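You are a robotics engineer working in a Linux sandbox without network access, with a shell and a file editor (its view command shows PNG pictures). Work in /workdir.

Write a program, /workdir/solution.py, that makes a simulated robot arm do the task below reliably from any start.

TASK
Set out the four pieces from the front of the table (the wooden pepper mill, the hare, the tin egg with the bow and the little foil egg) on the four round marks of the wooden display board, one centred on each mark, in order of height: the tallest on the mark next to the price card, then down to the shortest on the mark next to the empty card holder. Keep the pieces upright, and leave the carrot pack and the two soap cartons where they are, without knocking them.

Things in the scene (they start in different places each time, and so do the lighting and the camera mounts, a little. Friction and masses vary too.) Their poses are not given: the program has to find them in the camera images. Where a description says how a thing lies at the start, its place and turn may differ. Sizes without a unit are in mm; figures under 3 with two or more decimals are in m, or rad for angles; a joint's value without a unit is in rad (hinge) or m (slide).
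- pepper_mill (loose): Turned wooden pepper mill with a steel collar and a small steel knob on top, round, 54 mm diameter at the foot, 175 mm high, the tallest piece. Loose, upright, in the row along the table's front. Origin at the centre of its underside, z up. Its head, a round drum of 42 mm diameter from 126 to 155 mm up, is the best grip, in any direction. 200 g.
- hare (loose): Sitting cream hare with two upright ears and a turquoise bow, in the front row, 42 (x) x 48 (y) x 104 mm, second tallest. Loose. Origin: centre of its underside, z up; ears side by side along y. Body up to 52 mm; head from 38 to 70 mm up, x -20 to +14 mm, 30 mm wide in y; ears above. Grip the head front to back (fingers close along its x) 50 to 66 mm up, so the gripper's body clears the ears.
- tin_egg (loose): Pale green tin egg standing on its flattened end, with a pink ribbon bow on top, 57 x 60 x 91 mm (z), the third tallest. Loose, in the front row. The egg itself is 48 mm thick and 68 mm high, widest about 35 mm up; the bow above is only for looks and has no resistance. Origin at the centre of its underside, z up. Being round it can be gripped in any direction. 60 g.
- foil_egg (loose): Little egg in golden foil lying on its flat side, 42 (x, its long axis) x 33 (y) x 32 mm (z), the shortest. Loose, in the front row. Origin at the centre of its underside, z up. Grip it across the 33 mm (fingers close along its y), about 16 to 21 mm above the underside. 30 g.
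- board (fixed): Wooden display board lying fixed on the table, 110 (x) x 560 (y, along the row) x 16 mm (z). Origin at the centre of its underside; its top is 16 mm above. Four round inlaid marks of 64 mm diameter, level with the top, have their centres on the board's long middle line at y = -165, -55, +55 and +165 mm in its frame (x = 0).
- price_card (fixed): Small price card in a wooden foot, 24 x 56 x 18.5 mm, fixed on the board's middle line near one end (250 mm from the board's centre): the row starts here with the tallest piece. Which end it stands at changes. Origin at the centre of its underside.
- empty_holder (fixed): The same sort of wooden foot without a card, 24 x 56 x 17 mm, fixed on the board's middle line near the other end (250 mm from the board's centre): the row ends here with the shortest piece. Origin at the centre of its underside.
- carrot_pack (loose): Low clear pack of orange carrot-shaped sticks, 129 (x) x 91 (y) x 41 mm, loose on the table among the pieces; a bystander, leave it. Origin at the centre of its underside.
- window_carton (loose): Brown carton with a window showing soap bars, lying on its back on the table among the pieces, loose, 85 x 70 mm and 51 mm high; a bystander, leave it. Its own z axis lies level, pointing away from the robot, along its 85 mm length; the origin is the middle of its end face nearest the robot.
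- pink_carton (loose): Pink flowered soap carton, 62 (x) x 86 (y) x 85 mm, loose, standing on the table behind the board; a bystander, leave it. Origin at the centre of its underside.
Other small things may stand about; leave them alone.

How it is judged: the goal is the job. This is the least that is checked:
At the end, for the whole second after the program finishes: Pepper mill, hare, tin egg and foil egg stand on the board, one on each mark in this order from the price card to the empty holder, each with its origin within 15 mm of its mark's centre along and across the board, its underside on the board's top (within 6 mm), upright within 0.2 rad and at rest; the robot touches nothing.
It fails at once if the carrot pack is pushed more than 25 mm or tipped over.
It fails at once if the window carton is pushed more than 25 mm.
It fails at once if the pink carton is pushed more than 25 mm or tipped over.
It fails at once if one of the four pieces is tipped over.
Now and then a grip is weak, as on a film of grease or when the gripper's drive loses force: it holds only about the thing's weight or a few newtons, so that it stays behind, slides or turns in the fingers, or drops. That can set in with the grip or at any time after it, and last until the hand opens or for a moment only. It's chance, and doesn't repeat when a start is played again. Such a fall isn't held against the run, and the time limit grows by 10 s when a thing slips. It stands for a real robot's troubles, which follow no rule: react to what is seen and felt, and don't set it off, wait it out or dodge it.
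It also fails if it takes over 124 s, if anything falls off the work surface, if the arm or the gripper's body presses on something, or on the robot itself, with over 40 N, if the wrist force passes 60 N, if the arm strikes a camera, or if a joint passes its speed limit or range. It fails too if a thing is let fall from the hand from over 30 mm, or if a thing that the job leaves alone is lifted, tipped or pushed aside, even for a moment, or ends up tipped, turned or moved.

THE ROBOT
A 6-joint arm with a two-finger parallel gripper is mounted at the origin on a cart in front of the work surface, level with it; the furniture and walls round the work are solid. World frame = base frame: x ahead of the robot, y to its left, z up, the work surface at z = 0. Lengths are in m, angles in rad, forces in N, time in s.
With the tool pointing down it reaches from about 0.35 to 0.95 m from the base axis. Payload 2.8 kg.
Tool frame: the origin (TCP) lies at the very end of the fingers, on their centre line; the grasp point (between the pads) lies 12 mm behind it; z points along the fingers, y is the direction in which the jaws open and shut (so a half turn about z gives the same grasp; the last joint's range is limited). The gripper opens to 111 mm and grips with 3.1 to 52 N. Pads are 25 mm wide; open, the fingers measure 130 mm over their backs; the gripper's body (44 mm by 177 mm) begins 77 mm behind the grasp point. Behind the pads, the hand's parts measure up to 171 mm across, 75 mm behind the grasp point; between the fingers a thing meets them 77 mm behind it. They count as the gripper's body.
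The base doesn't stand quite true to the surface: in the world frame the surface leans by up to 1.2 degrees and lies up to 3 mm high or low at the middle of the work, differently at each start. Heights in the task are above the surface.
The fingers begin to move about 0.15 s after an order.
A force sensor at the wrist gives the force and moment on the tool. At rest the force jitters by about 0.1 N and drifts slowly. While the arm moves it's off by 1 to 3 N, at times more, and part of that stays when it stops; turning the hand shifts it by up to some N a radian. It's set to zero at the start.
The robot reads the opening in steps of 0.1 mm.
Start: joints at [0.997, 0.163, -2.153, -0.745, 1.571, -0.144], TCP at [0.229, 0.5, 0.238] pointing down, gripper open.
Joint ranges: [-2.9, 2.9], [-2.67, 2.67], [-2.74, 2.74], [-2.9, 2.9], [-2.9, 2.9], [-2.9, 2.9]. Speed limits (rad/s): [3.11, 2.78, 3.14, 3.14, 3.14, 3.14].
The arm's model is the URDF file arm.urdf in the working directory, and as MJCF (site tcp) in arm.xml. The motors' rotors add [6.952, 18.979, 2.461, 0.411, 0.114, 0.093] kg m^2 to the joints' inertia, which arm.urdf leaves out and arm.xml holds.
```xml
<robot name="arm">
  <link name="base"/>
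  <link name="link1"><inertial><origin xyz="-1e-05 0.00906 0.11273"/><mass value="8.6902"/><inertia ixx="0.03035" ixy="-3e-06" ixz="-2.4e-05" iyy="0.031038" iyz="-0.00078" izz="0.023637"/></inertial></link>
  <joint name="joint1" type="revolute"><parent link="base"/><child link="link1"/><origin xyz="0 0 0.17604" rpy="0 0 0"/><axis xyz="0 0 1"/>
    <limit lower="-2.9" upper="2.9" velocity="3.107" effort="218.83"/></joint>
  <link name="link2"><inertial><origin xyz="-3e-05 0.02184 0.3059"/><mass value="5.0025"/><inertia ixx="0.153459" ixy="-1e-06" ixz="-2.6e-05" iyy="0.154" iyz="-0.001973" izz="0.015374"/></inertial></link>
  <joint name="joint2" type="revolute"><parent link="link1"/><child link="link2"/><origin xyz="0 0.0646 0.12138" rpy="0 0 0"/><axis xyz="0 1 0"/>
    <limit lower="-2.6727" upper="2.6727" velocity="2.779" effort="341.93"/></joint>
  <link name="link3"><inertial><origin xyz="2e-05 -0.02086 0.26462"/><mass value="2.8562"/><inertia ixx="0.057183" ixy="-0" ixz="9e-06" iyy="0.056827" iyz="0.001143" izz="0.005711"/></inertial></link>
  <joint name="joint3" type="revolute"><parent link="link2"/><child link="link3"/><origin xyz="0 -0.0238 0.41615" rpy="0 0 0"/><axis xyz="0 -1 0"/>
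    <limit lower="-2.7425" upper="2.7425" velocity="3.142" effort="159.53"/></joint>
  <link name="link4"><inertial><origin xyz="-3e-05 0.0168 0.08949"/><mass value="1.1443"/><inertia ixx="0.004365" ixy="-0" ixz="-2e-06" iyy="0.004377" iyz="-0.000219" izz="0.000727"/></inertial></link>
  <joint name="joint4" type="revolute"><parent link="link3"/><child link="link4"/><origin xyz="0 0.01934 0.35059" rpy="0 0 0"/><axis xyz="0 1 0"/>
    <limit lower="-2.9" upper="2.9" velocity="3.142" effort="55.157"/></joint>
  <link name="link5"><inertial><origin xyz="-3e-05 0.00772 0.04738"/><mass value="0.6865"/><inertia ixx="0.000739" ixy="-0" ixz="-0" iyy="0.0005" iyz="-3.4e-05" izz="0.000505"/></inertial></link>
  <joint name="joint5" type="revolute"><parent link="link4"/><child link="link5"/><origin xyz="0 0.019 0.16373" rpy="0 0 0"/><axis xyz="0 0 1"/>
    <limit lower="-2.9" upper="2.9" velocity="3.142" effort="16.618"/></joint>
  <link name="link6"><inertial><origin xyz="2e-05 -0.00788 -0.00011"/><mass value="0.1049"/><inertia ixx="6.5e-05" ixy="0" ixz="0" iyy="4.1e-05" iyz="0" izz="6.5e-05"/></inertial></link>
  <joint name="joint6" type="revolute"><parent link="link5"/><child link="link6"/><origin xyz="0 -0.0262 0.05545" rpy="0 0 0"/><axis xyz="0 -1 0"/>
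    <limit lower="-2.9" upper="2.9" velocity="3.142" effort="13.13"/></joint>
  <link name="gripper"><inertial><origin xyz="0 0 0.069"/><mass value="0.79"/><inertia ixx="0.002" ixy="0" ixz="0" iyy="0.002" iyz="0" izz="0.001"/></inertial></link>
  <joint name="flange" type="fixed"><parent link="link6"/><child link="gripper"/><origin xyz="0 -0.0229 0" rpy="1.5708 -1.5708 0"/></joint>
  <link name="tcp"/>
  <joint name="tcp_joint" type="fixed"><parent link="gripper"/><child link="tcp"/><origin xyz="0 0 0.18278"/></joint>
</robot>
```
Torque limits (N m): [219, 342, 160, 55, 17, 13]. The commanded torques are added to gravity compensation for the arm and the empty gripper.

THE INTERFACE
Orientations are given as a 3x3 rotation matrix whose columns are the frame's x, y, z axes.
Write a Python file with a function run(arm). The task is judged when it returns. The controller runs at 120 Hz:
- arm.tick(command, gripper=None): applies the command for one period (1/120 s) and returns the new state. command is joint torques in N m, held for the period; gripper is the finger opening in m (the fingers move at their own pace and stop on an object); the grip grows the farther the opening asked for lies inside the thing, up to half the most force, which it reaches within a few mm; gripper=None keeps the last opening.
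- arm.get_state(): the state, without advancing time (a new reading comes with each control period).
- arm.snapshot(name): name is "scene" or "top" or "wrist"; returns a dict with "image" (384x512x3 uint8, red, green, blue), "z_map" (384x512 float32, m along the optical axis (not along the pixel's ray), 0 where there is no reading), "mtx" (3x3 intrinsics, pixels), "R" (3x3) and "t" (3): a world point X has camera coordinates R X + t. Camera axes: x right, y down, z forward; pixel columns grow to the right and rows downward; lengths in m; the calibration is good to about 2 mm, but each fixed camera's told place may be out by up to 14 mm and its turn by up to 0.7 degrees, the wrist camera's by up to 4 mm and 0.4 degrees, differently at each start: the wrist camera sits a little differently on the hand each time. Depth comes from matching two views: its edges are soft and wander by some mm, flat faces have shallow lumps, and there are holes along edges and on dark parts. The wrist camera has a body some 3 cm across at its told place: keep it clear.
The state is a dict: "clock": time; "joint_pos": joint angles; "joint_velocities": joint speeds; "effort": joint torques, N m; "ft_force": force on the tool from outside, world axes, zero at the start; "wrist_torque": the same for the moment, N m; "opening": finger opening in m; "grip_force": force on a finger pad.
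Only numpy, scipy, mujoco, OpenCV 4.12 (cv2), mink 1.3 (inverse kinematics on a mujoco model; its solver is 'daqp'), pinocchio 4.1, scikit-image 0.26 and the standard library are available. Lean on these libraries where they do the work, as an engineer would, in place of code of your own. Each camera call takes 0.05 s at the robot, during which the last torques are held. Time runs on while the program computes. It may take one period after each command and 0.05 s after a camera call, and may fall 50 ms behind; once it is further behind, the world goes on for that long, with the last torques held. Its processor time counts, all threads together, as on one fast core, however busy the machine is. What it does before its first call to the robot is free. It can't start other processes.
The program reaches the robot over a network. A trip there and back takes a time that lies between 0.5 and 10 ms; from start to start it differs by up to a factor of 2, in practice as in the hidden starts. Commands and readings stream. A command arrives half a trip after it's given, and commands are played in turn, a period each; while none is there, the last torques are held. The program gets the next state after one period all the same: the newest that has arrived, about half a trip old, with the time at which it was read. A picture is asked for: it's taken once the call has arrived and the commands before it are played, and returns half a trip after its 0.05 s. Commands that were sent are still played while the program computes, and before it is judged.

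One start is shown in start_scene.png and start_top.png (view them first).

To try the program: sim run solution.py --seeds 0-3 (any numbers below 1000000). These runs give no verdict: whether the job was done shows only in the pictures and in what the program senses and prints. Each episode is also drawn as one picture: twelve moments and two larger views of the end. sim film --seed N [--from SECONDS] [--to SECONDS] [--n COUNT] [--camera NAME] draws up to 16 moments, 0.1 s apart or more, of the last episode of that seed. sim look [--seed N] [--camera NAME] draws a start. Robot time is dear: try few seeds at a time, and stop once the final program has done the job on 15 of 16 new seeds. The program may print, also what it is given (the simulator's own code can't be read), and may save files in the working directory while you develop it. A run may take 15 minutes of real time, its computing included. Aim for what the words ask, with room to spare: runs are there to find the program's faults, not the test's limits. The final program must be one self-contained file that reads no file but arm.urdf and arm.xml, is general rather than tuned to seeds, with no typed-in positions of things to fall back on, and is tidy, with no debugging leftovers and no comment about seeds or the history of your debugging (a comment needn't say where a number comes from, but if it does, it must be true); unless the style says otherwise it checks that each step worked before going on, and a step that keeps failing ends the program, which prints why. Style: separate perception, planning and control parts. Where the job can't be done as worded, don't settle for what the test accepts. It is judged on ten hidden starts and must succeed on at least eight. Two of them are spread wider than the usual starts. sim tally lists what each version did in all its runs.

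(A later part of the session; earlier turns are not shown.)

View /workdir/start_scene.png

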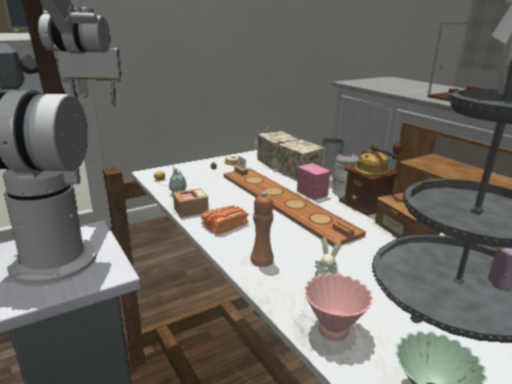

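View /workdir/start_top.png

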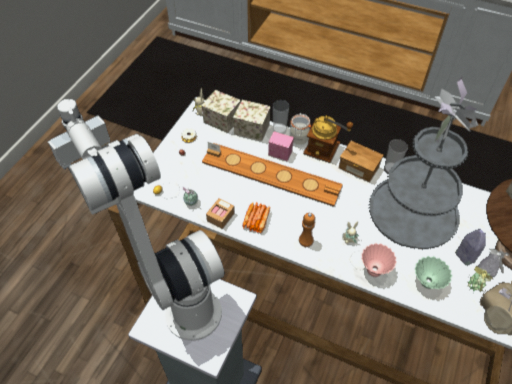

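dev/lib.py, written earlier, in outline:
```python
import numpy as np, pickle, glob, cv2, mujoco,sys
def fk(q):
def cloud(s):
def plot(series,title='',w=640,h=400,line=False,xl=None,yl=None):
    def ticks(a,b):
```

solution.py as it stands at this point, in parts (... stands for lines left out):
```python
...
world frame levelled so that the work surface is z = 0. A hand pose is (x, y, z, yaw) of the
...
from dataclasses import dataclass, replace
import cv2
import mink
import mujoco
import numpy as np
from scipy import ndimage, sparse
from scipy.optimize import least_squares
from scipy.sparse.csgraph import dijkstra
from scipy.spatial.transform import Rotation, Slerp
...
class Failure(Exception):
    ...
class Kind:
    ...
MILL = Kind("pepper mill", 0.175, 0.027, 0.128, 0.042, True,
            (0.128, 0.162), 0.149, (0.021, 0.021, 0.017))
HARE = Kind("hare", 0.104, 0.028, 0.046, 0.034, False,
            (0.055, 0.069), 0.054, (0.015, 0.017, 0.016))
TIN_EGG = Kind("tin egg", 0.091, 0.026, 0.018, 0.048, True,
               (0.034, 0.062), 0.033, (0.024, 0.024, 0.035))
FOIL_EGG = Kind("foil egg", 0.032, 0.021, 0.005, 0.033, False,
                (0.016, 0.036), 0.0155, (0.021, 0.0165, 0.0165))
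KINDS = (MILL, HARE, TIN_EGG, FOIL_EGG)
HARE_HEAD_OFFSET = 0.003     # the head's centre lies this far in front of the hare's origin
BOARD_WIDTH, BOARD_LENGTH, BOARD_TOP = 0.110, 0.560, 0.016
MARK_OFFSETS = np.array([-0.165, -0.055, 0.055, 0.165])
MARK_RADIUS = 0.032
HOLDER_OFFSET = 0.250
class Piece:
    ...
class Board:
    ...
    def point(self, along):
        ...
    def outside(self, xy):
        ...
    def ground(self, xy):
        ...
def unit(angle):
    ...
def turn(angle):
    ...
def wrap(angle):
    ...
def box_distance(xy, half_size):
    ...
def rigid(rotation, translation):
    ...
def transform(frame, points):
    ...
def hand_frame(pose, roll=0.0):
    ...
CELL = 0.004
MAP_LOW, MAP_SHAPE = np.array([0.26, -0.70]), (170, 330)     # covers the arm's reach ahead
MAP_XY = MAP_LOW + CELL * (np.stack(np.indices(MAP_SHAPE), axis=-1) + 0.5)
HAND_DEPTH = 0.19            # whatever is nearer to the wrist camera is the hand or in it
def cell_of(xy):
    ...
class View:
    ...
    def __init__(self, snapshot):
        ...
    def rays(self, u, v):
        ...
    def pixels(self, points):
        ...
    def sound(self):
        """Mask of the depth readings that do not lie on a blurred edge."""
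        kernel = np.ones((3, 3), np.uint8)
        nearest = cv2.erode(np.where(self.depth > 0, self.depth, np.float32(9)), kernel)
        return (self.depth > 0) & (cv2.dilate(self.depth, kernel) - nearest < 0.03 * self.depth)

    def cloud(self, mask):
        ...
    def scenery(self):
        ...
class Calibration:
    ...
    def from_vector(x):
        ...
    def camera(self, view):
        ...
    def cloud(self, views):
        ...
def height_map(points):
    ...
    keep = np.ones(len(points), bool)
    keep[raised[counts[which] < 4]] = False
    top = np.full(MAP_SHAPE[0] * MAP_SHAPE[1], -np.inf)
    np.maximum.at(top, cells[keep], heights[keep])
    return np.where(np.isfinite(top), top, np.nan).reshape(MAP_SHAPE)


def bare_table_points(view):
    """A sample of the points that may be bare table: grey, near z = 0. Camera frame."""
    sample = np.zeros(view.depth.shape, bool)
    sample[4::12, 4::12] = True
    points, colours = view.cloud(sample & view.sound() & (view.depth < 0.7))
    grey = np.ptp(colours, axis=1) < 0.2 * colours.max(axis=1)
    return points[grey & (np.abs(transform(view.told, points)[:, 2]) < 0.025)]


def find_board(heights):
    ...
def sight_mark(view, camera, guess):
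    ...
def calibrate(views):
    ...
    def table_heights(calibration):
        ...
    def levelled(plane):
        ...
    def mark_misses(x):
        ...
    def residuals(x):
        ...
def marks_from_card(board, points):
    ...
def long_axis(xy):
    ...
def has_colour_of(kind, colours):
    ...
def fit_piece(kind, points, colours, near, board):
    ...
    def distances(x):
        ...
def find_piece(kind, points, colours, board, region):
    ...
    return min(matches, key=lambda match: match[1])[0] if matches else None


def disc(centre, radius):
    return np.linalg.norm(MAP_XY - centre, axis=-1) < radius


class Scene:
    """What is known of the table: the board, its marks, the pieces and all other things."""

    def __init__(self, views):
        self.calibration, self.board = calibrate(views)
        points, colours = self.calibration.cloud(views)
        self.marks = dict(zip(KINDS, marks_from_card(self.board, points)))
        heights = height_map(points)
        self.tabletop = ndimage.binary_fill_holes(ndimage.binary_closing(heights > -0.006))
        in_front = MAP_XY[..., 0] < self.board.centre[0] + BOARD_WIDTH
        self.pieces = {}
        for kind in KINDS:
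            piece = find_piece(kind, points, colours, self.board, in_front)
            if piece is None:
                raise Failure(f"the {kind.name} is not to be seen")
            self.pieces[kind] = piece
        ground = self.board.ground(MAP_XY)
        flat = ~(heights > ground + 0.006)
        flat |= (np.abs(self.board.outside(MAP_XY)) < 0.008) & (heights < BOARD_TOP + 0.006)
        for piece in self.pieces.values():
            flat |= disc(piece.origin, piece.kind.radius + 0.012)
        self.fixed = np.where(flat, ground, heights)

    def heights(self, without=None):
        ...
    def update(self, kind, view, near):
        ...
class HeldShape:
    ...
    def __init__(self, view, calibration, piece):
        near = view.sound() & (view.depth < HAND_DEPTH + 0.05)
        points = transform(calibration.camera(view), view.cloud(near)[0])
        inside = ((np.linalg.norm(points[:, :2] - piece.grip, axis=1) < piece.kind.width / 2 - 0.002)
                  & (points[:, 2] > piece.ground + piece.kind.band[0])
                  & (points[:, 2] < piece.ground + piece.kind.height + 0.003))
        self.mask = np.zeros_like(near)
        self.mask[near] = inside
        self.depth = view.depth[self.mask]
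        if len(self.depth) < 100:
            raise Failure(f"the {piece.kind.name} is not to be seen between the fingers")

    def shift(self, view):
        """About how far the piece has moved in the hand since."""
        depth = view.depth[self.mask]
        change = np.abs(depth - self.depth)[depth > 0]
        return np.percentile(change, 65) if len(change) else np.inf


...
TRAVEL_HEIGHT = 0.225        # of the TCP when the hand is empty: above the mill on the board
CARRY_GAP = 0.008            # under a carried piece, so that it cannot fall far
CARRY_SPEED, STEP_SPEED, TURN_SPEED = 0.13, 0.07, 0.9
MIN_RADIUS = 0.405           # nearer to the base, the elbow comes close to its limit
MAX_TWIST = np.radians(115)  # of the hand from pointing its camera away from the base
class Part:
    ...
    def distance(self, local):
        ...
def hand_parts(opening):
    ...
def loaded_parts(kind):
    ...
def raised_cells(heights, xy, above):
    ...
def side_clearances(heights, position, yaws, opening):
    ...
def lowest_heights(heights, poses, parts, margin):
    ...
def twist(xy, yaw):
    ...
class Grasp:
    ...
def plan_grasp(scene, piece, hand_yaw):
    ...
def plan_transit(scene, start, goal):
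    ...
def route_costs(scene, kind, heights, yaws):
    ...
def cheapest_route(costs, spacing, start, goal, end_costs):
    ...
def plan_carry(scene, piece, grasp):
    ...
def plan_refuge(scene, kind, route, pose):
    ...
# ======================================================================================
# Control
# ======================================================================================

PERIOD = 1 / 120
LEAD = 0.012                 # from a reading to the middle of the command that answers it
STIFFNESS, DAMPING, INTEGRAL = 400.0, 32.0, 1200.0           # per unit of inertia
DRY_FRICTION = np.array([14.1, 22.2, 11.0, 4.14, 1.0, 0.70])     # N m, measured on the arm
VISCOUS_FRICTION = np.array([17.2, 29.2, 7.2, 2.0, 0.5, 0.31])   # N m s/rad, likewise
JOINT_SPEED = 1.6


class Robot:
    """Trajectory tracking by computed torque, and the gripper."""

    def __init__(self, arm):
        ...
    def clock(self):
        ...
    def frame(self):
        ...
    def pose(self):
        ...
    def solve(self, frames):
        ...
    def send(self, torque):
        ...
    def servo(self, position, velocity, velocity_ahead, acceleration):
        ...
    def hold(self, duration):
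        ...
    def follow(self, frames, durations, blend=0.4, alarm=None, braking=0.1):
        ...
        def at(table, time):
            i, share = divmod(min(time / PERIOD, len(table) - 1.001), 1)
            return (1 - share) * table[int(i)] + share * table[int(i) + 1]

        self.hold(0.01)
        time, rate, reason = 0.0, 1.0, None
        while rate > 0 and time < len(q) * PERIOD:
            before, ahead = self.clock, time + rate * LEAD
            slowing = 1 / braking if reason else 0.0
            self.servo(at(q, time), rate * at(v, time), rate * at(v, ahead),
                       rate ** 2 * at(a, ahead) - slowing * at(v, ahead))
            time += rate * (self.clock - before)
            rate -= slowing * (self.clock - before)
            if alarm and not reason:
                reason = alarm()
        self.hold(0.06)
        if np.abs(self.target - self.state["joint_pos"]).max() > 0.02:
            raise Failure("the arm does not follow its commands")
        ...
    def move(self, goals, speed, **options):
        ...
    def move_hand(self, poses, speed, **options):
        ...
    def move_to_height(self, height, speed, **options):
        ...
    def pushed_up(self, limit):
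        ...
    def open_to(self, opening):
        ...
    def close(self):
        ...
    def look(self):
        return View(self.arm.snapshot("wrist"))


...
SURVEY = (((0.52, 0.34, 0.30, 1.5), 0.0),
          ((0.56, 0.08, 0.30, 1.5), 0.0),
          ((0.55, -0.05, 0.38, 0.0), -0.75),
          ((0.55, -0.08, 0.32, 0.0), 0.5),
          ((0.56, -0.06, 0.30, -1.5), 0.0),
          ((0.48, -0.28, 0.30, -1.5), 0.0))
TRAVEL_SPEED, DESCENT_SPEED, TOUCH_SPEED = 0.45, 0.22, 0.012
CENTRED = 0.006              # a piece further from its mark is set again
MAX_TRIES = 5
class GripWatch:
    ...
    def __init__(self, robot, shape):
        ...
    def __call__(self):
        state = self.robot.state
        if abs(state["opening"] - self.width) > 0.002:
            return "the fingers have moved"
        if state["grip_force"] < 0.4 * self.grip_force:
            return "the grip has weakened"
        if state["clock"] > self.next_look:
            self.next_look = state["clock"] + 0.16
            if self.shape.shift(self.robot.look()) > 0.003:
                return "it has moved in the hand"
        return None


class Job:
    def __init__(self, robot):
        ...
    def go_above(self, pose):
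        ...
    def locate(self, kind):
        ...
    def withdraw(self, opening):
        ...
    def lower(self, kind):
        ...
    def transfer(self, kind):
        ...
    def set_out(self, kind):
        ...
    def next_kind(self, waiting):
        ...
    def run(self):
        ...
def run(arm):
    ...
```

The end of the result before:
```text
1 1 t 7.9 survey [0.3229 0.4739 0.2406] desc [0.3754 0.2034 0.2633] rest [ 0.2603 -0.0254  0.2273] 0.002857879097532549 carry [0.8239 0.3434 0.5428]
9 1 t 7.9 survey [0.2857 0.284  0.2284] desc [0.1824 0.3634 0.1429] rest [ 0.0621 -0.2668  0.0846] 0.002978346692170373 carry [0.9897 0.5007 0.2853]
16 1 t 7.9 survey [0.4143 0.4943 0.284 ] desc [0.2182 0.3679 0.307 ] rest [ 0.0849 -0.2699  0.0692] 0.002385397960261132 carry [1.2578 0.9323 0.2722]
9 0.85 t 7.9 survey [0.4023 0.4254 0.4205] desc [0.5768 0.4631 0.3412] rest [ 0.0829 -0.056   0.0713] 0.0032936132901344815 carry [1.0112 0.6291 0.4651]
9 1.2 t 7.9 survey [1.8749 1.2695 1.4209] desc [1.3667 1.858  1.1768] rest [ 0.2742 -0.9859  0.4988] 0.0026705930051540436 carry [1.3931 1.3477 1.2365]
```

```bash
cd /workdir; cat > dev/wrap.py <<'E'

# ---- development recorder
import pickle as _p, time as _t, traceback as _tb
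_run=run
def run(arm):
    L=[];S=[];EV=[];ref={}
    class Rec:
        def get_state(s): return arm.get_state()
        def tick(s,t,g=None):
            st=arm.tick(t,g); r=ref.get('r')
            L.append(np.concatenate([[st['clock']],r.target,st['joint_pos'],st['joint_velocities'],t,st['ft_force'],st['wrist_torque'],[st['opening'],st['grip_force'],g]])); return st
        def snapshot(s,n):
            r=arm.snapshot(n); S.append(dict(r,clock=L[-1][0],q=L[-1][7:13])); return r
    oi=Robot.__init__
    def ni(s,a): ref['r']=s; oi(s,a)
    Robot.__init__=ni
    def tap(owner,name,f):
        o=getattr(owner,name) if owner else globals()[name]
        def w(*a,**k):
            t=_t.process_time(); r=o(*a,**k); EV.append((ref['r'].clock,name,len(S)-1,_t.process_time()-t,f(a,r))); return r
        setattr(owner,name,w) if owner else globals().__setitem__(name,w)
    tap(HeldShape,'shift',lambda a,r:float(r))
    tap(Job,'locate',lambda a,r:(r.kind.name,r.origin,r.grip,r.yaw))
    tap(Job,'lower',lambda a,r:(ref['r'].pose(),a[1].name))
    tap(Job,'transfer',lambda a,r:(a[1].name,r))
    tap(Robot,'close',lambda a,r:(a[0].state['opening'],a[0].state['grip_force']))
    tap(None,'plan_carry',lambda a,r:(a[1].kind.name,a[2].pose,a[2].opening,a[2].clearance,r))
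    tap(Scene,'__init__',lambda a,r:None)
    try: _run(Rec())
    except Exception: print(_tb.format_exc())
    keep={e[2] for e in EV if e[1]=='shift' and e[4]<0.0012}
    for i in keep:
        if i%8: S[i]=dict(clock=S[i]['clock'])
    name='/workdir/data/r_%d.pkl'%int(_t.time()*1000); print(name)
    _p.dump((np.array(L),S,EV),open(name,'wb'))
E
cat > dev/go.sh <<'E'
cd /workdir; cat solution.py dev/wrap.py > dev/rec.py; sim run dev/rec.py --seeds $1 2>&1 | tee -a dev/runs.log
E
time bash dev/go.sh 0
```

```text
seed 0: ran (49.35 s, 0.7 s of it while the program computed)
  peaks (forces smoothed over 0.04 s; joint_speed as a share of its limit): {'wrist_N': 3.0, 'joint_speed': 0.51}
  printed:
     14.2 s  pepper mill: the grip has weakened; trying again
     22.8 s  pepper mill: 0.2 mm from its mark's centre
     35.3 s  hare: 0.2 mm from its mark's centre
     46.0 s  tin egg: 0.5 mm from its mark's centre
    Stopped: there is no room for the fingers beside the foil egg.
    /workdir/data/r_1799215952266.pkl
seed 0 drawn, picture: /workdir/pics/film_4_0.png
1 run

real	1m40.226s
user	0m0.038s
sys	0m0.016s
```

View /workdir/pics/film_4_0.png

```bash
cd /workdir; cat > dev/an.py <<'E'
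import sys; sys.path.insert(0,'/workdir')
from lib import *
import solution as S
def load(f): return pickle.load(open(f,'rb'))
def scene_of(SN): return S.Scene([S.View(s) for s in SN[:len(S.SURVEY)]])
def drawmap(sc,EV,H=None):
    H=sc.heights() if H is None else H
    im=cv2.applyColorMap(np.clip(np.sqrt(np.nan_to_num(H).clip(0)/0.25)*255,0,255).astype(np.uint8),cv2.COLORMAP_TURBO); im[~sc.tabletop&~(H>0)]=128
    im=np.ascontiguousarray(cv2.resize(im,None,fx=5,fy=5,interpolation=0)[::-1,::-1])
    px=lambda xy:(np.array(S.MAP_SHAPE)*5-(np.asarray(xy)-S.MAP_LOW)/S.CELL*5)[...,::-1].astype(np.int32)
    for k,mk in sc.marks.items(): cv2.circle(im,tuple(px(mk)),40,(255,255,255))
    for e in EV:
        if e[1]=='plan_carry':
            r=e[4][4][0]; cv2.polylines(im,[px(r[:,:2])],False,(255,255,255),1)
            for p in list(r[::8])+[r[-1]]:
                d=S.unit(p[3]+np.pi/2)*0.03; cv2.line(im,tuple(px(p[:2]-d)),tuple(px(p[:2]+d)),(0,0,255),1)
    return im
if __name__=='__main__':
    L,SN,EV=load(sys.argv[1]); t0,t1=(map(float,sys.argv[2:4]) if len(sys.argv)>2 else (0,999))
    sh=[(e[0],e[4]) for e in EV if e[1]=='shift']
    for e in EV:
        if e[1]=='shift': continue
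        x=e[4]
        if e[1]=='plan_carry': x=x[:4]+('z',x[4][0][:,2].min().round(4),x[4][0][:,2].max().round(4),'yaw',x[4][0][-1,3].round(2),'T',x[4][1].sum().round(1))
        print('%.2f %s snap%d cpu%.2f'%e[:4],x)
    k=(L[:,0]>=t0)&(L[:,0]<=t1); L=L[k]; t=L[:,0]
    P=np.array([fk(q)[0] for q in L[:,7:13]]); Pr=np.array([fk(q)[0] for q in L[:,1:7]]); xl=(t[0],t[-1]); kw=dict(w=1700,h=270,line=True,xl=xl)
    sh=np.array(sh).reshape(-1,2)
    grid([plot([(t,P[:,2])],'z',**kw),plot([(t,1e3*(P-Pr)[:,i]) for i in range(3)],'err mm',**kw),plot([(t,L[:,27])],'Fz',**kw),
      plot([(t,1e3*L[:,31]),(t,L[:,32])],'opening, grip',**kw),plot([(sh[:,0],np.minimum(sh[:,1]*1e3,10))],'shift',**kw),plot([(t,1e3*(L[:,1+j]-L[:,7+j])) for j in range(6)],'joint err',**kw)],1,'an.png')
    sc=scene_of(SN); cv2.imwrite('pics/map.png',drawmap(sc,EV)); print(sc.calibration)
E
python dev/an.py data/r_1799215952266.pkl
```

View /workdir/pics/an.png

View /workdir/pics/map.png

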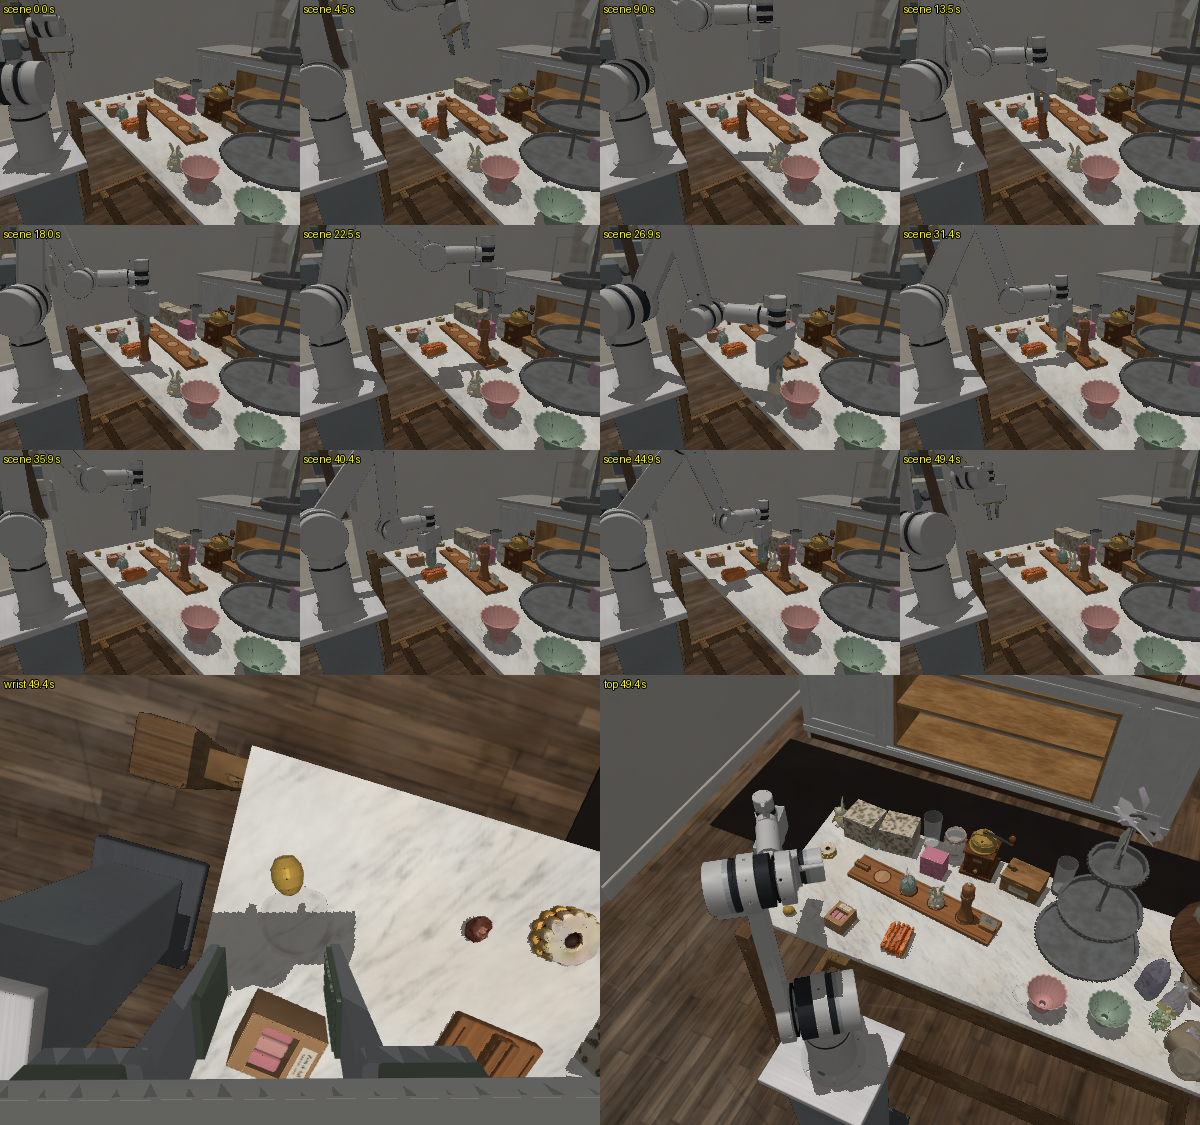

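```text
8.07 __init__ snap5 cpu0.72 None
9.84 locate snap6 cpu0.03 ('pepper mill', array([ 0.4225, -0.1064]), array([ 0.4225, -0.1064]), np.float64(1.4420054994285576))
9.84 plan_carry snap6 cpu0.11 ('pepper mill', array([ 0.4225, -0.1064,  0.128 ,  0.    ]), 0.066, np.float64(0.05), 'z', np.float64(0.136), np.float64(0.152), 'yaw', np.float64(0.0), 'T', np.float64(2.5))
11.98 close snap6 cpu0.02 (0.04141, 26.000063717365265)
12.88 lower snap8 cpu0.04 (array([ 0.4225, -0.1064,  0.126 , -0.    ]), 'pepper mill')
14.24 transfer snap8 cpu0.47 ('pepper mill', 'the grip has weakened')
14.24 locate snap9 cpu0.04 ('pepper mill', array([ 0.4225, -0.1064]), array([ 0.4225, -0.1064]), np.float64(1.454371101130611))
14.82 locate snap10 cpu0.05 ('pepper mill', array([ 0.4226, -0.1064]), array([ 0.4226, -0.1064]), np.float64(1.4380185553559712))
14.82 plan_carry snap10 cpu0.18 ('pepper mill', array([ 0.4226, -0.1064,  0.128 ,  0.    ]), 0.066, np.float64(0.05), 'z', np.float64(0.136), np.float64(0.152), 'yaw', np.float64(0.0), 'T', np.float64(2.5))
17.03 close snap10 cpu0.02 (0.04141, 26.000159780523973)
21.50 lower snap32 cpu0.06 (array([ 0.6059, -0.1686,  0.1439,  0.    ]), 'pepper mill')
22.79 transfer snap32 cpu0.91 ('pepper mill', None)
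22.79 locate snap33 cpu0.07 ('pepper mill', array([ 0.6061, -0.1685]), array([ 0.6061, -0.1685]), np.float64(1.5194355518132325))
23.99 locate snap34 cpu0.03 ('hare', array([ 0.4049, -0.3692]), array([ 0.4077, -0.3681]), np.float64(1.9534362133884782))
23.99 plan_carry snap34 cpu0.16 ('hare', array([ 0.4077, -0.3681,  0.046 , -1.1882]), 0.058, np.float64(0.04574001704090558), 'z', np.float64(0.054), np.float64(0.07), 'yaw', np.float64(-0.98), 'T', np.float64(5.0))
26.58 close snap34 cpu0.02 (0.032219, 26.000336905417498)
33.56 lower snap71 cpu0.04 (array([ 0.6243, -0.0581,  0.0616, -0.9787]), 'hare')
35.27 transfer snap71 cpu1.15 ('hare', None)
35.27 locate snap72 cpu0.05 ('hare', array([ 0.622 , -0.0597]), array([ 0.6245, -0.0581]), np.float64(2.1472294167752946))
36.41 locate snap73 cpu0.04 ('tin egg', array([0.4261, 0.1008]), array([0.4261, 0.1008]), np.float64(-2.665865311256809))
36.41 plan_carry snap73 cpu0.22 ('tin egg', array([ 0.4261,  0.1008,  0.018 , -0.9425]), 0.07200000000000001, np.float64(0.0201209894090815), 'z', np.float64(0.026), np.float64(0.0498), 'yaw', np.float64(-0.94), 'T', np.float64(2.4))
39.23 close snap73 cpu0.03 (0.046561, 26.000237503030803)
44.21 lower snap95 cpu0.10 (array([ 0.6378,  0.0491,  0.0337, -0.9425]), 'tin egg')
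46.04 transfer snap95 cpu1.06 ('tin egg', None)
46.04 locate snap96 cpu0.07 ('tin egg', array([0.6382, 0.0494]), array([0.6382, 0.0494]), np.float64(-2.5767695211083734))
47.94 locate snap97 cpu0.04 ('foil egg', array([0.3866, 0.3801]), array([0.3866, 0.3801]), np.float64(1.9501804870465174))
Calibration(mount=array([[ 1.    , -0.0035,  0.0043, -0.0006],
       [ 0.0036,  1.    , -0.0026, -0.0026],
       [-0.0043,  0.0026,  1.    ,  0.001 ],
       [ 0.    ,  0.    ,  0.    ,  1.    ]]), table=array([[ 1.    ,  0.    ,  0.0001,  0.    ],
       [ 0.    ,  0.9999, -0.0113,  0.    ],
       [-0.0001,  0.0113,  0.9999,  0.003 ],
       [ 0.    ,  0.    ,  0.    ,  1.    ]]))
```

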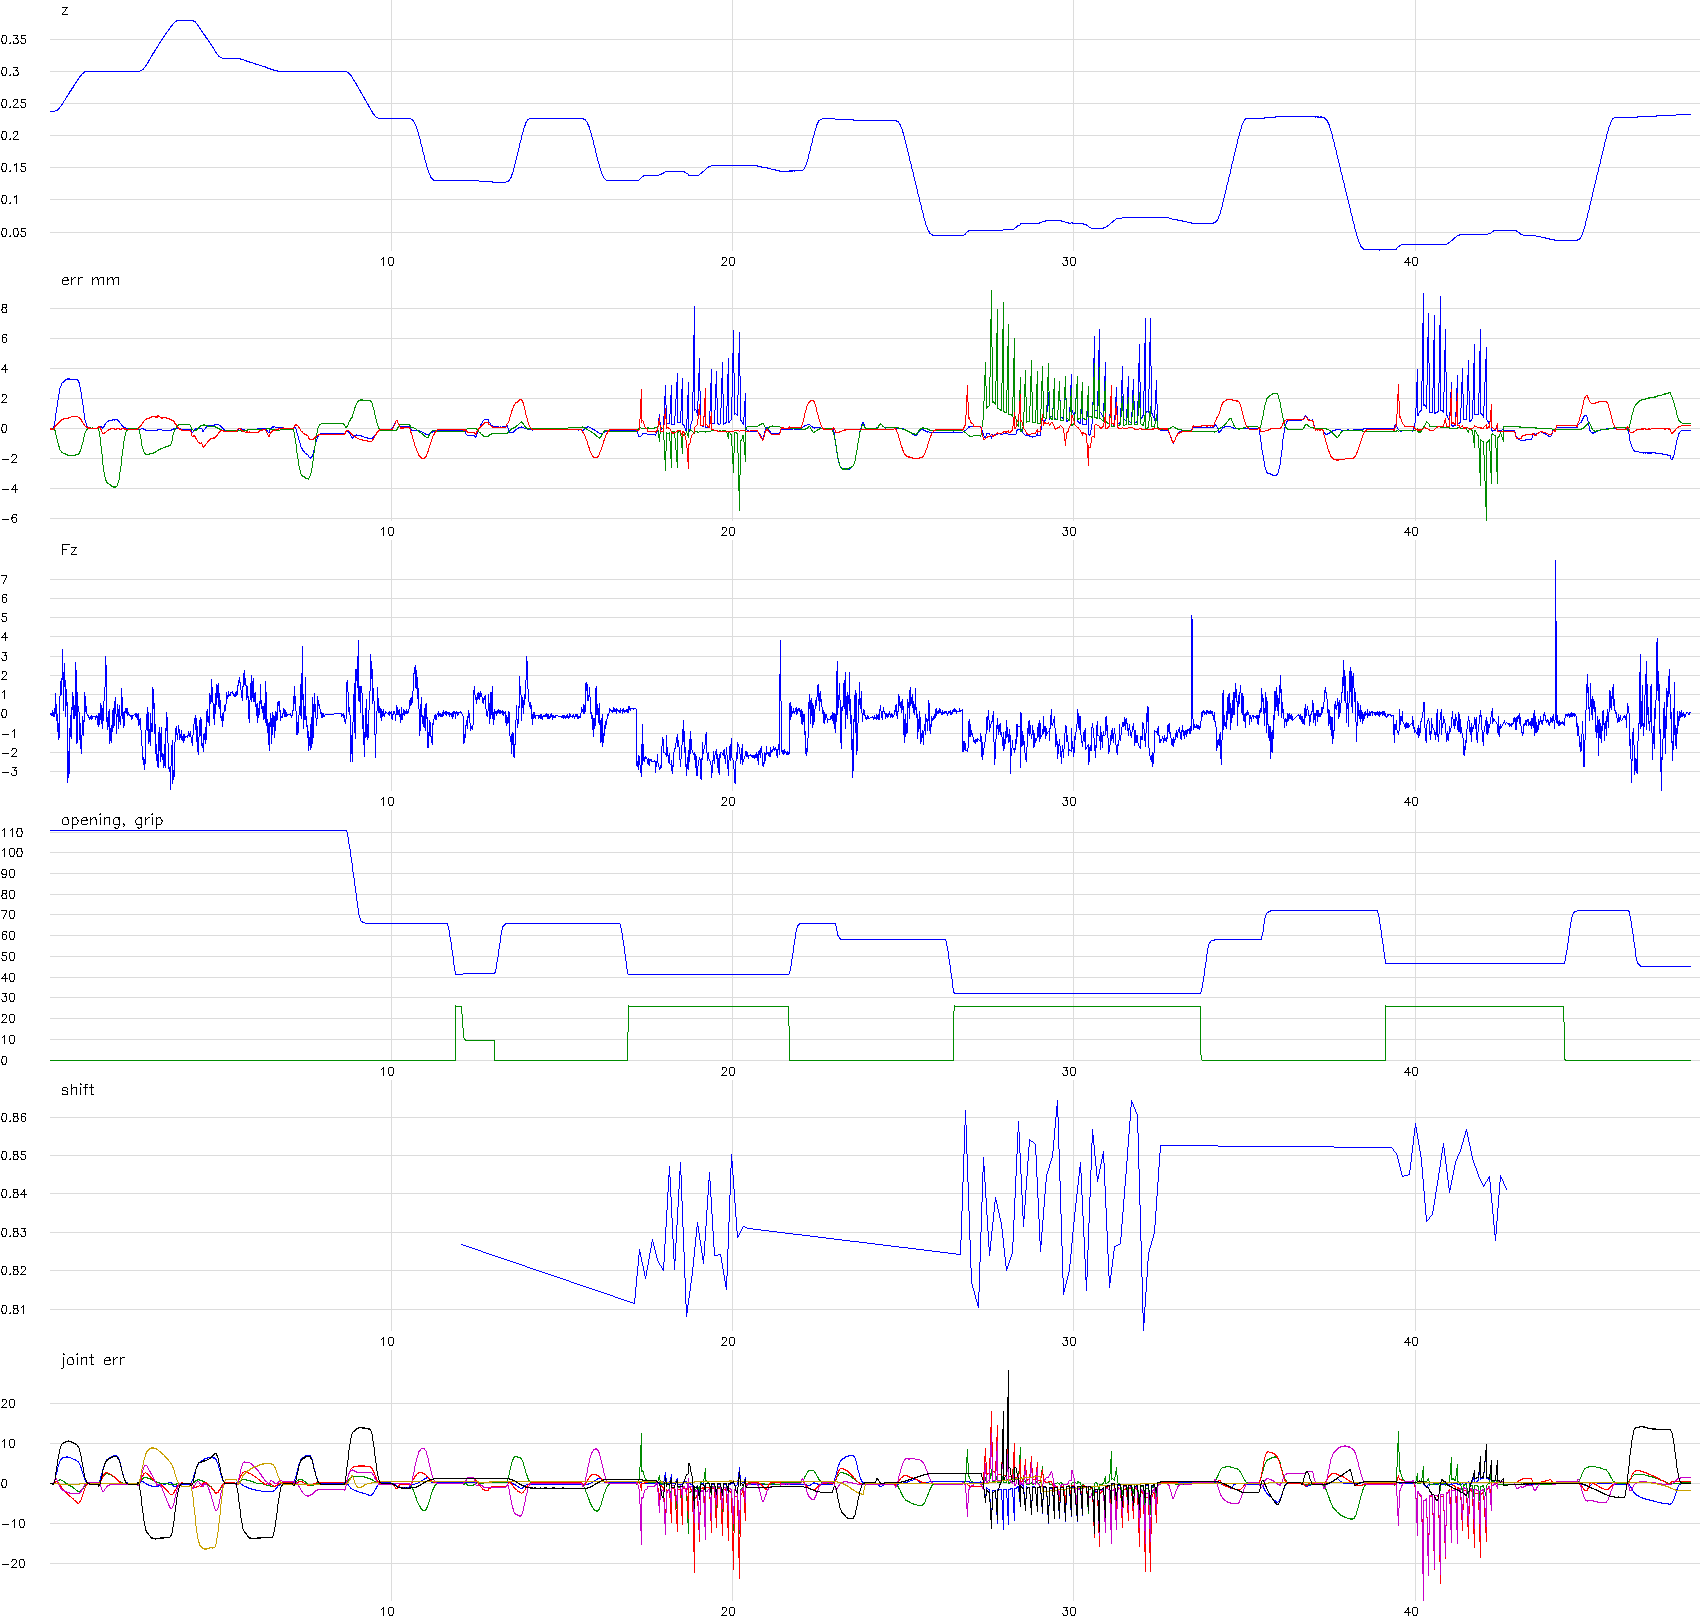

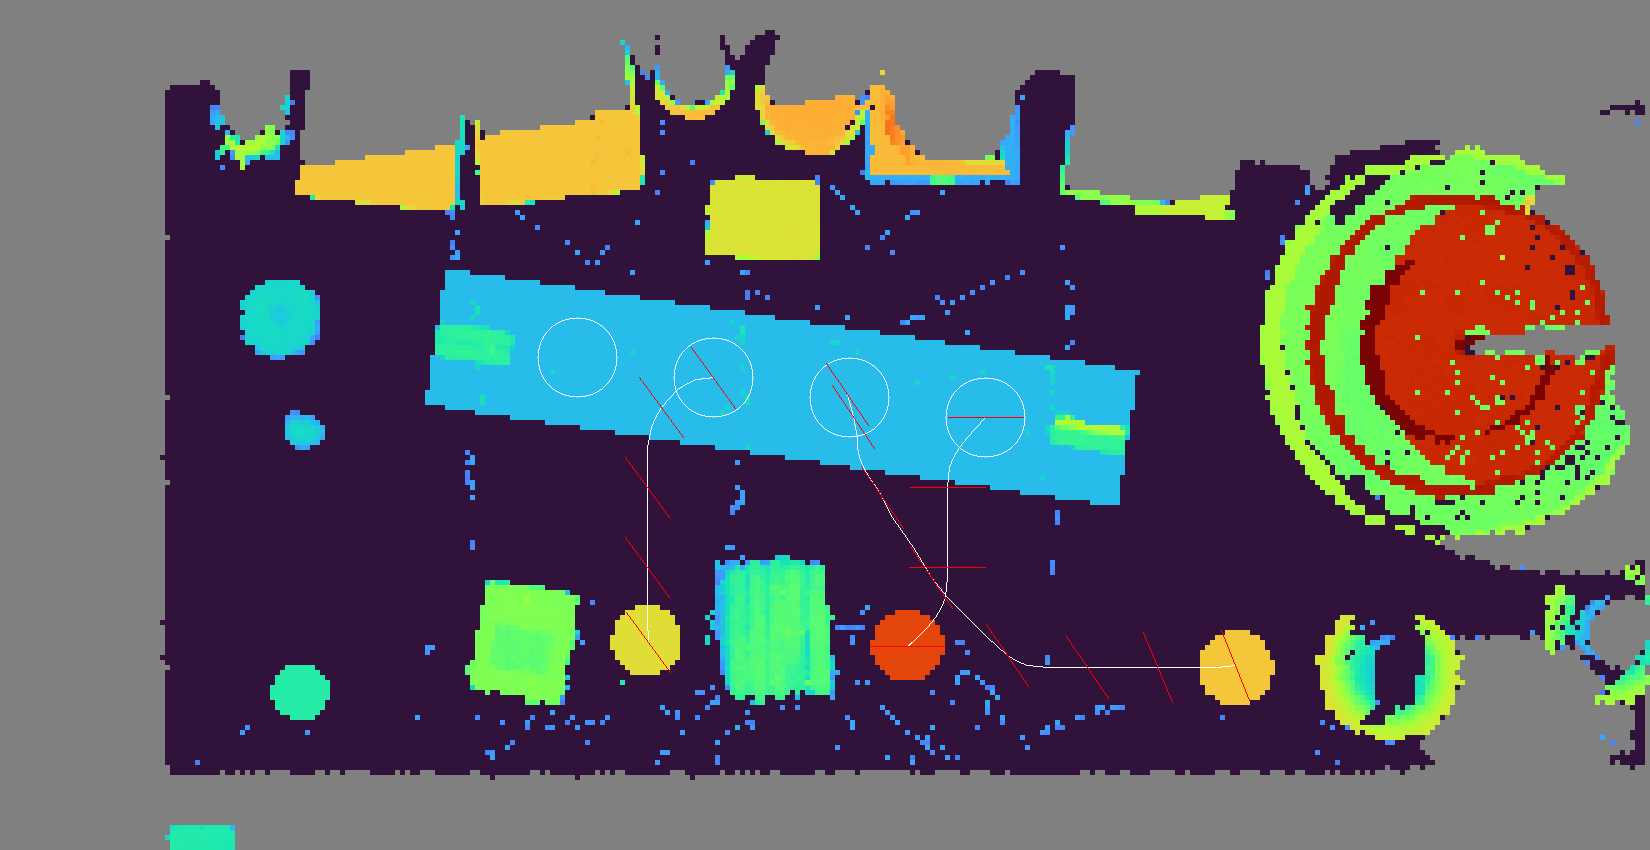

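```bash
cd /workdir; python - <<'E'
import re
s=open('solution.py').read()
s=s.replace('''        kernel = np.ones((3, 3), np.uint8)
        nearest = cv2.erode(np.where(self.depth > 0, self.depth, np.float32(9)), kernel)
        return (self.depth > 0) & (cv2.dilate(self.depth, kernel) - nearest < 0.03 * self.depth)
''','''        small, large = np.ones((3, 3), np.uint8), np.ones((7, 7), np.uint8)
        filled = np.where(self.depth > 0, self.depth, np.float32(9))
        smooth = cv2.dilate(self.depth, small) - cv2.erode(filled, small) < 0.03 * self.depth
        just_behind_an_edge = cv2.erode(filled, large) < 0.85 * self.depth
        return (self.depth > 0) & smooth & ~just_behind_an_edge
''')
s=s.replace('''        ground = self.board.ground(MAP_XY)
        flat = ~(heights > ground + 0.006)
''','''        ground = self.board.ground(MAP_XY)
        flat = ~(heights > ground + 0.006)
        flat |= (heights < ground + 0.025) & (mean_heights(points) < ground + 0.004)
''')
s=s.replace('''def bare_table_points(view):''','''def mean_heights(points):
    cells = np.ravel_multi_index(cell_of(points[:, :2]), MAP_SHAPE)
    size = MAP_SHAPE[0] * MAP_SHAPE[1]
    counts = np.maximum(np.bincount(cells, minlength=size), 1)
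    return (np.bincount(cells, points[:, 2], size) / counts).reshape(MAP_SHAPE)


def bare_table_points(view):''')
s=s.replace('''            time += rate * (self.clock - before)
            rate -= slowing * (self.clock - before)
            if alarm and not reason:
                reason = alarm()
''','''            if alarm and not reason:
                reason = alarm()
            time += rate * (self.clock - before)
            rate -= slowing * (self.clock - before)
''')
s=s.replace('''        return View(self.arm.snapshot("wrist"))
''','''        view = View(self.arm.snapshot("wrist"))
        self.state = self.arm.get_state()
        return view
''')
open('solution.py','w').write(s)
E
python dev/an.py data/r_1799215952266.pkl >/dev/null
cat > dev/v5.py <<'E'
from an import *
L,SN,EV=load(sys.argv[1]); L=L[L[:,0]<8]
from scipy.signal import savgol_filter
qm,vm,tau=L[:,7:13],L[:,13:19],L[:,19:25]; m.opt.gravity[:]=0
am=savgol_filter(vm,9,2,deriv=1,delta=1/120,axis=0); res=[]
for i in range(len(L)):
    D.qpos[:]=qm[i];D.qvel[:]=vm[i];D.qacc[:]=am[i];mujoco.mj_inverse(m,D);res.append(tau[max(i-1,0)]-D.qfrc_inverse)
res=np.array(res)
for j in range(6):
    mv=np.abs(vm[:,j])>0.03; A=np.c_[np.sign(vm[mv,j]),vm[mv,j],am[mv,j],np.ones(mv.sum())]; c=np.linalg.lstsq(A,res[mv,j],rcond=None)[0]; print(j,c,(A@c-res[mv,j]).std())
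E
python dev/v5.py data/r_1799215952266.pkl
```

View /workdir/pics/map.png

```text
0 [13.6023 18.7661 -0.2013  0.7677] 1.0088080962647814
1 [21.6864 36.5887 -0.2317  0.0073] 1.3737263720525454
2 [11.0815  7.3073 -0.0765 -0.0289] 0.29126661297965745
3 [ 4.1124  2.139  -0.0194 -0.0081] 0.08704989263344398
4 [ 0.9288  0.4068 -0.0031 -0.0081] 0.026885967629780638
5 [ 0.6755  0.3358 -0.0023 -0.0137] 0.02379702361118957
```

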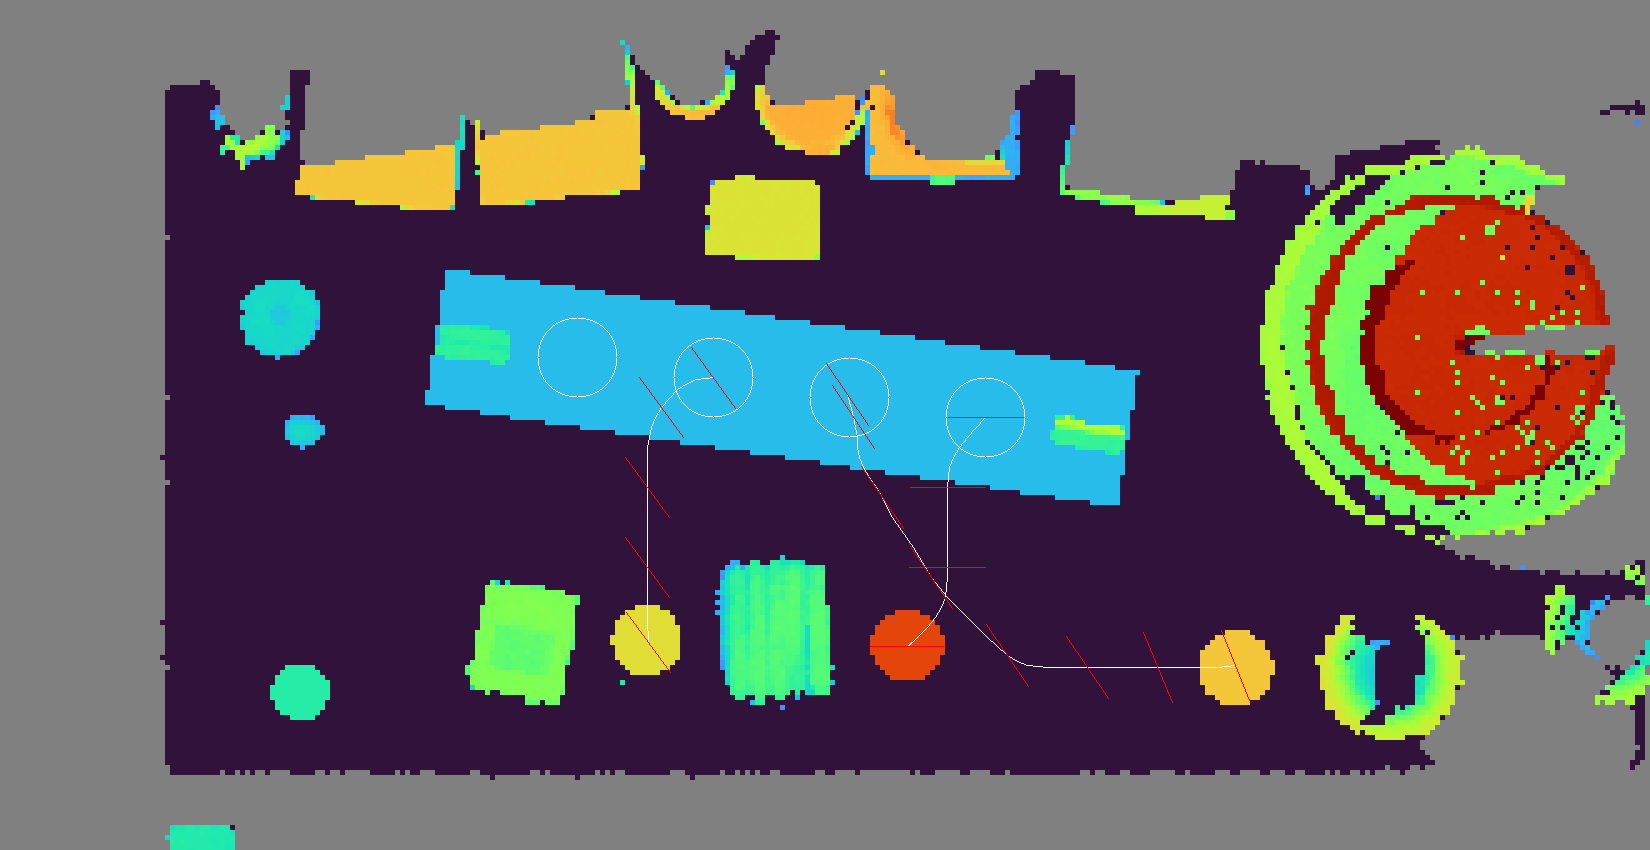

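```bash
cd /workdir; cat > dev/v6.py <<'E'
from an import *
L,SN,EV=load(sys.argv[1]); sc=scene_of(SN)
for k,p in sc.pieces.items(): print(p.kind.name,p.origin,p.yaw,S.plan_grasp(sc,p,0))
p=sc.pieces[S.FOIL_EGG]
xy,t=S.raised_cells(sc.heights(S.FOIL_EGG),p.grip,0.003); d=np.linalg.norm(xy-p.grip,axis=1); print(np.sort(d)[:5],t[np.argsort(d)[:5]])
E
python dev/v6.py data/r_1799215952266.pkl; sed -e 's/ & ~just_behind_an_edge//' -e '/mean_heights(points) </d' solution.py > /tmp/solution.py; sed "s#^import sys; sys.path.insert(0,'/workdir')#import sys; sys.path.insert(0,'/tmp')#" dev/an.py > /tmp/an.py; cp dev/lib.py dev/v6.py /tmp; python /tmp/v6.py data/r_1799215952266.pkl
```

```text
pepper mill [ 0.4234 -0.1062] 1.4050044221562912 Grasp(pose=array([ 0.4234, -0.1062,  0.128 ,  0.    ]), opening=0.066, clearance=np.float64(0.05))
hare [ 0.4057 -0.3685] 1.9765653541457817 Grasp(pose=array([ 0.4084, -0.3673,  0.046 , -1.165 ]), opening=0.058, clearance=np.float64(0.04524930819445345))
tin egg [0.4275 0.1025] 1.9142415853296701 Grasp(pose=array([ 0.4275,  0.1025,  0.018 , -1.0472]), opening=0.07200000000000001, clearance=np.float64(0.021126729265485682))
foil egg [0.3866 0.3796] 1.851144543605114 Grasp(pose=array([0.3866, 0.3796, 0.005 , 1.8511]), opening=0.057, clearance=np.float64(0.05))
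[0.1233 0.125  0.1252 0.1268 0.1272] [0.0295 0.0285 0.0306 0.0302 0.0296]
pepper mill [ 0.4234 -0.1063] 1.3902547505208038 Grasp(pose=array([ 0.4234, -0.1063,  0.128 ,  0.    ]), opening=0.066, clearance=np.float64(0.05))
hare [ 0.4057 -0.3685] 1.9766344888906915 Grasp(pose=array([ 0.4084, -0.3673,  0.046 , -1.165 ]), opening=0.058, clearance=np.float64(0.04524533731661182))
tin egg [0.4274 0.1025] 1.8960564821913286 Grasp(pose=array([ 0.4274,  0.1025,  0.018 , -1.0472]), opening=0.07200000000000001, clearance=np.float64(0.02106926119353082))
foil egg [0.3866 0.3796] 1.8530573066558025 Grasp(pose=array([0.3866, 0.3796, 0.005 , 1.8531]), opening=0.045, clearance=np.float64(0.00034215336348712017))
[0.033  0.0511 0.0567 0.0959 0.0999] [0.0093 0.0086 0.0105 0.0115 0.0064]
```

```bash
cd /workdir; python - <<'E'
s=open('solution.py').read()
s=s.replace('''        ground = self.board.ground(MAP_XY)
        flat = ~(heights > ground + 0.006)
        flat |= (heights < ground + 0.025) & (mean_heights(points) < ground + 0.004)
        flat |= (np.abs(self.board.outside(MAP_XY)) < 0.008) & (heights < BOARD_TOP + 0.006)
        for piece in self.pieces.values():
            flat |= disc(piece.origin, piece.kind.radius + 0.012)
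        self.fixed = np.where(flat, ground, heights)
''','''        self.fixed = fixed_heights(points, heights, self.board, self.pieces.values())
''')
s=s.replace('''class Scene:
''','''def fixed_heights(points, heights, board, pieces):
    """The height map without the pieces, and with bare table and board made flat."""
    ground = board.ground(MAP_XY)
    raised = heights > ground + 0.006
    raised &= (heights > ground + 0.025) | (mean_heights(points) > ground + 0.004)
    raised &= (heights > BOARD_TOP + 0.006) | (np.abs(board.outside(MAP_XY)) > 0.008)
    for piece in pieces:
        raised &= ~disc(piece.origin, piece.kind.radius + 0.008)
        labels, _ = ndimage.label(raised, np.ones((3, 3)))
        # A blob that stays close to the piece is a ribbon's end or a fringe of its outline.
        raised &= np.isin(labels, labels[~disc(piece.origin, piece.kind.radius + 0.025)])
    return np.where(raised, heights, ground)


class Scene:
''')
s=s.replace("4.14, 1.0, 0.70","4.14, 0.93, 0.69").replace("2.0, 0.5, 0.31","2.0, 0.41, 0.32")
s=s.replace('''        self.mask = np.zeros_like(near)
        self.mask[near] = inside
        self.depth = view.depth[self.mask]
        if len(self.depth) < 100:
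''','''        self.mask = np.zeros_like(near)
        self.mask[near] = inside
        self.depth = cv2.medianBlur(view.depth, 5)[self.mask]
        if len(self.depth) < 100:
''').replace('''        depth = view.depth[self.mask]
        change''','''        depth = cv2.medianBlur(view.depth, 5)[self.mask]
        change''').replace("self.robot.look()) > 0.003","self.robot.look()) > 0.002")
open('solution.py','w').write(s)
E
time bash dev/go.sh 10,11,13,16
```

```text
seed 10: ran (51.62 s, 1.28 s of it while the program computed)
  peaks (forces smoothed over 0.04 s; joint_speed as a share of its limit): {'wrist_N': 3.76, 'joint_speed': 0.51}
  printed:
     17.2 s  pepper mill: 0.1 mm from its mark's centre
     27.1 s  hare: 0.8 mm from its mark's centre
     37.3 s  tin egg: 0.8 mm from its mark's centre
     50.2 s  foil egg: 0.2 mm from its mark's centre
    All four pieces stand on their marks.
    /workdir/data/r_1799216192237.pkl
seed 11: ran (59.26 s, 1.33 s of it while the program computed)
  peaks (forces smoothed over 0.04 s; joint_speed as a share of its limit): {'wrist_N': 3.24, 'joint_speed': 0.51}
  printed:
     18.0 s  pepper mill: 0.5 mm from its mark's centre
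     27.4 s  tin egg: 0.6 mm from its mark's centre
     45.3 s  foil egg: 0.6 mm from its mark's centre
     57.8 s  hare: 0.7 mm from its mark's centre
    All four pieces stand on their marks.
    /workdir/data/r_1799216304945.pkl
seed 13: ran (55.81 s, 1.13 s of it while the program computed)
  peaks (forces smoothed over 0.04 s; joint_speed as a share of its limit): {'wrist_N': 3.57, 'joint_speed': 0.51}
  printed:
     18.1 s  pepper mill: 0.6 mm from its mark's centre
     30.8 s  hare: 0.5 mm from its mark's centre
     43.2 s  tin egg: 0.8 mm from its mark's centre
     54.4 s  foil egg: 0.4 mm from its mark's centre
    All four pieces stand on their marks.
    /workdir/data/r_1799216233736.pkl
seed 16: ran (65.33 s, 1.49 s of it while the program computed)
  peaks (forces smoothed over 0.04 s; joint_speed as a share of its limit): {'wrist_N': 3.79, 'joint_speed': 0.51}
  printed:
     20.1 s  pepper mill: 0.8 mm from its mark's centre
     33.6 s  hare: 0.6 mm from its mark's centre
     46.3 s  tin egg: 0.1 mm from its mark's centre
     63.9 s  foil egg: 0.4 mm from its mark's centre
    All four pieces stand on their marks.
    /workdir/data/r_1799216298152.pkl
seed 10 drawn, picture: /workdir/pics/film_8_10.png
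seed 11 drawn, picture: /workdir/pics/film_8_11.png
seed 13 drawn, picture: /workdir/pics/film_8_13.png
seed 16 drawn, picture: /workdir/pics/film_8_16.png
4 run

real	4m15.175s
user	0m0.072s
sys	0m0.007s
```

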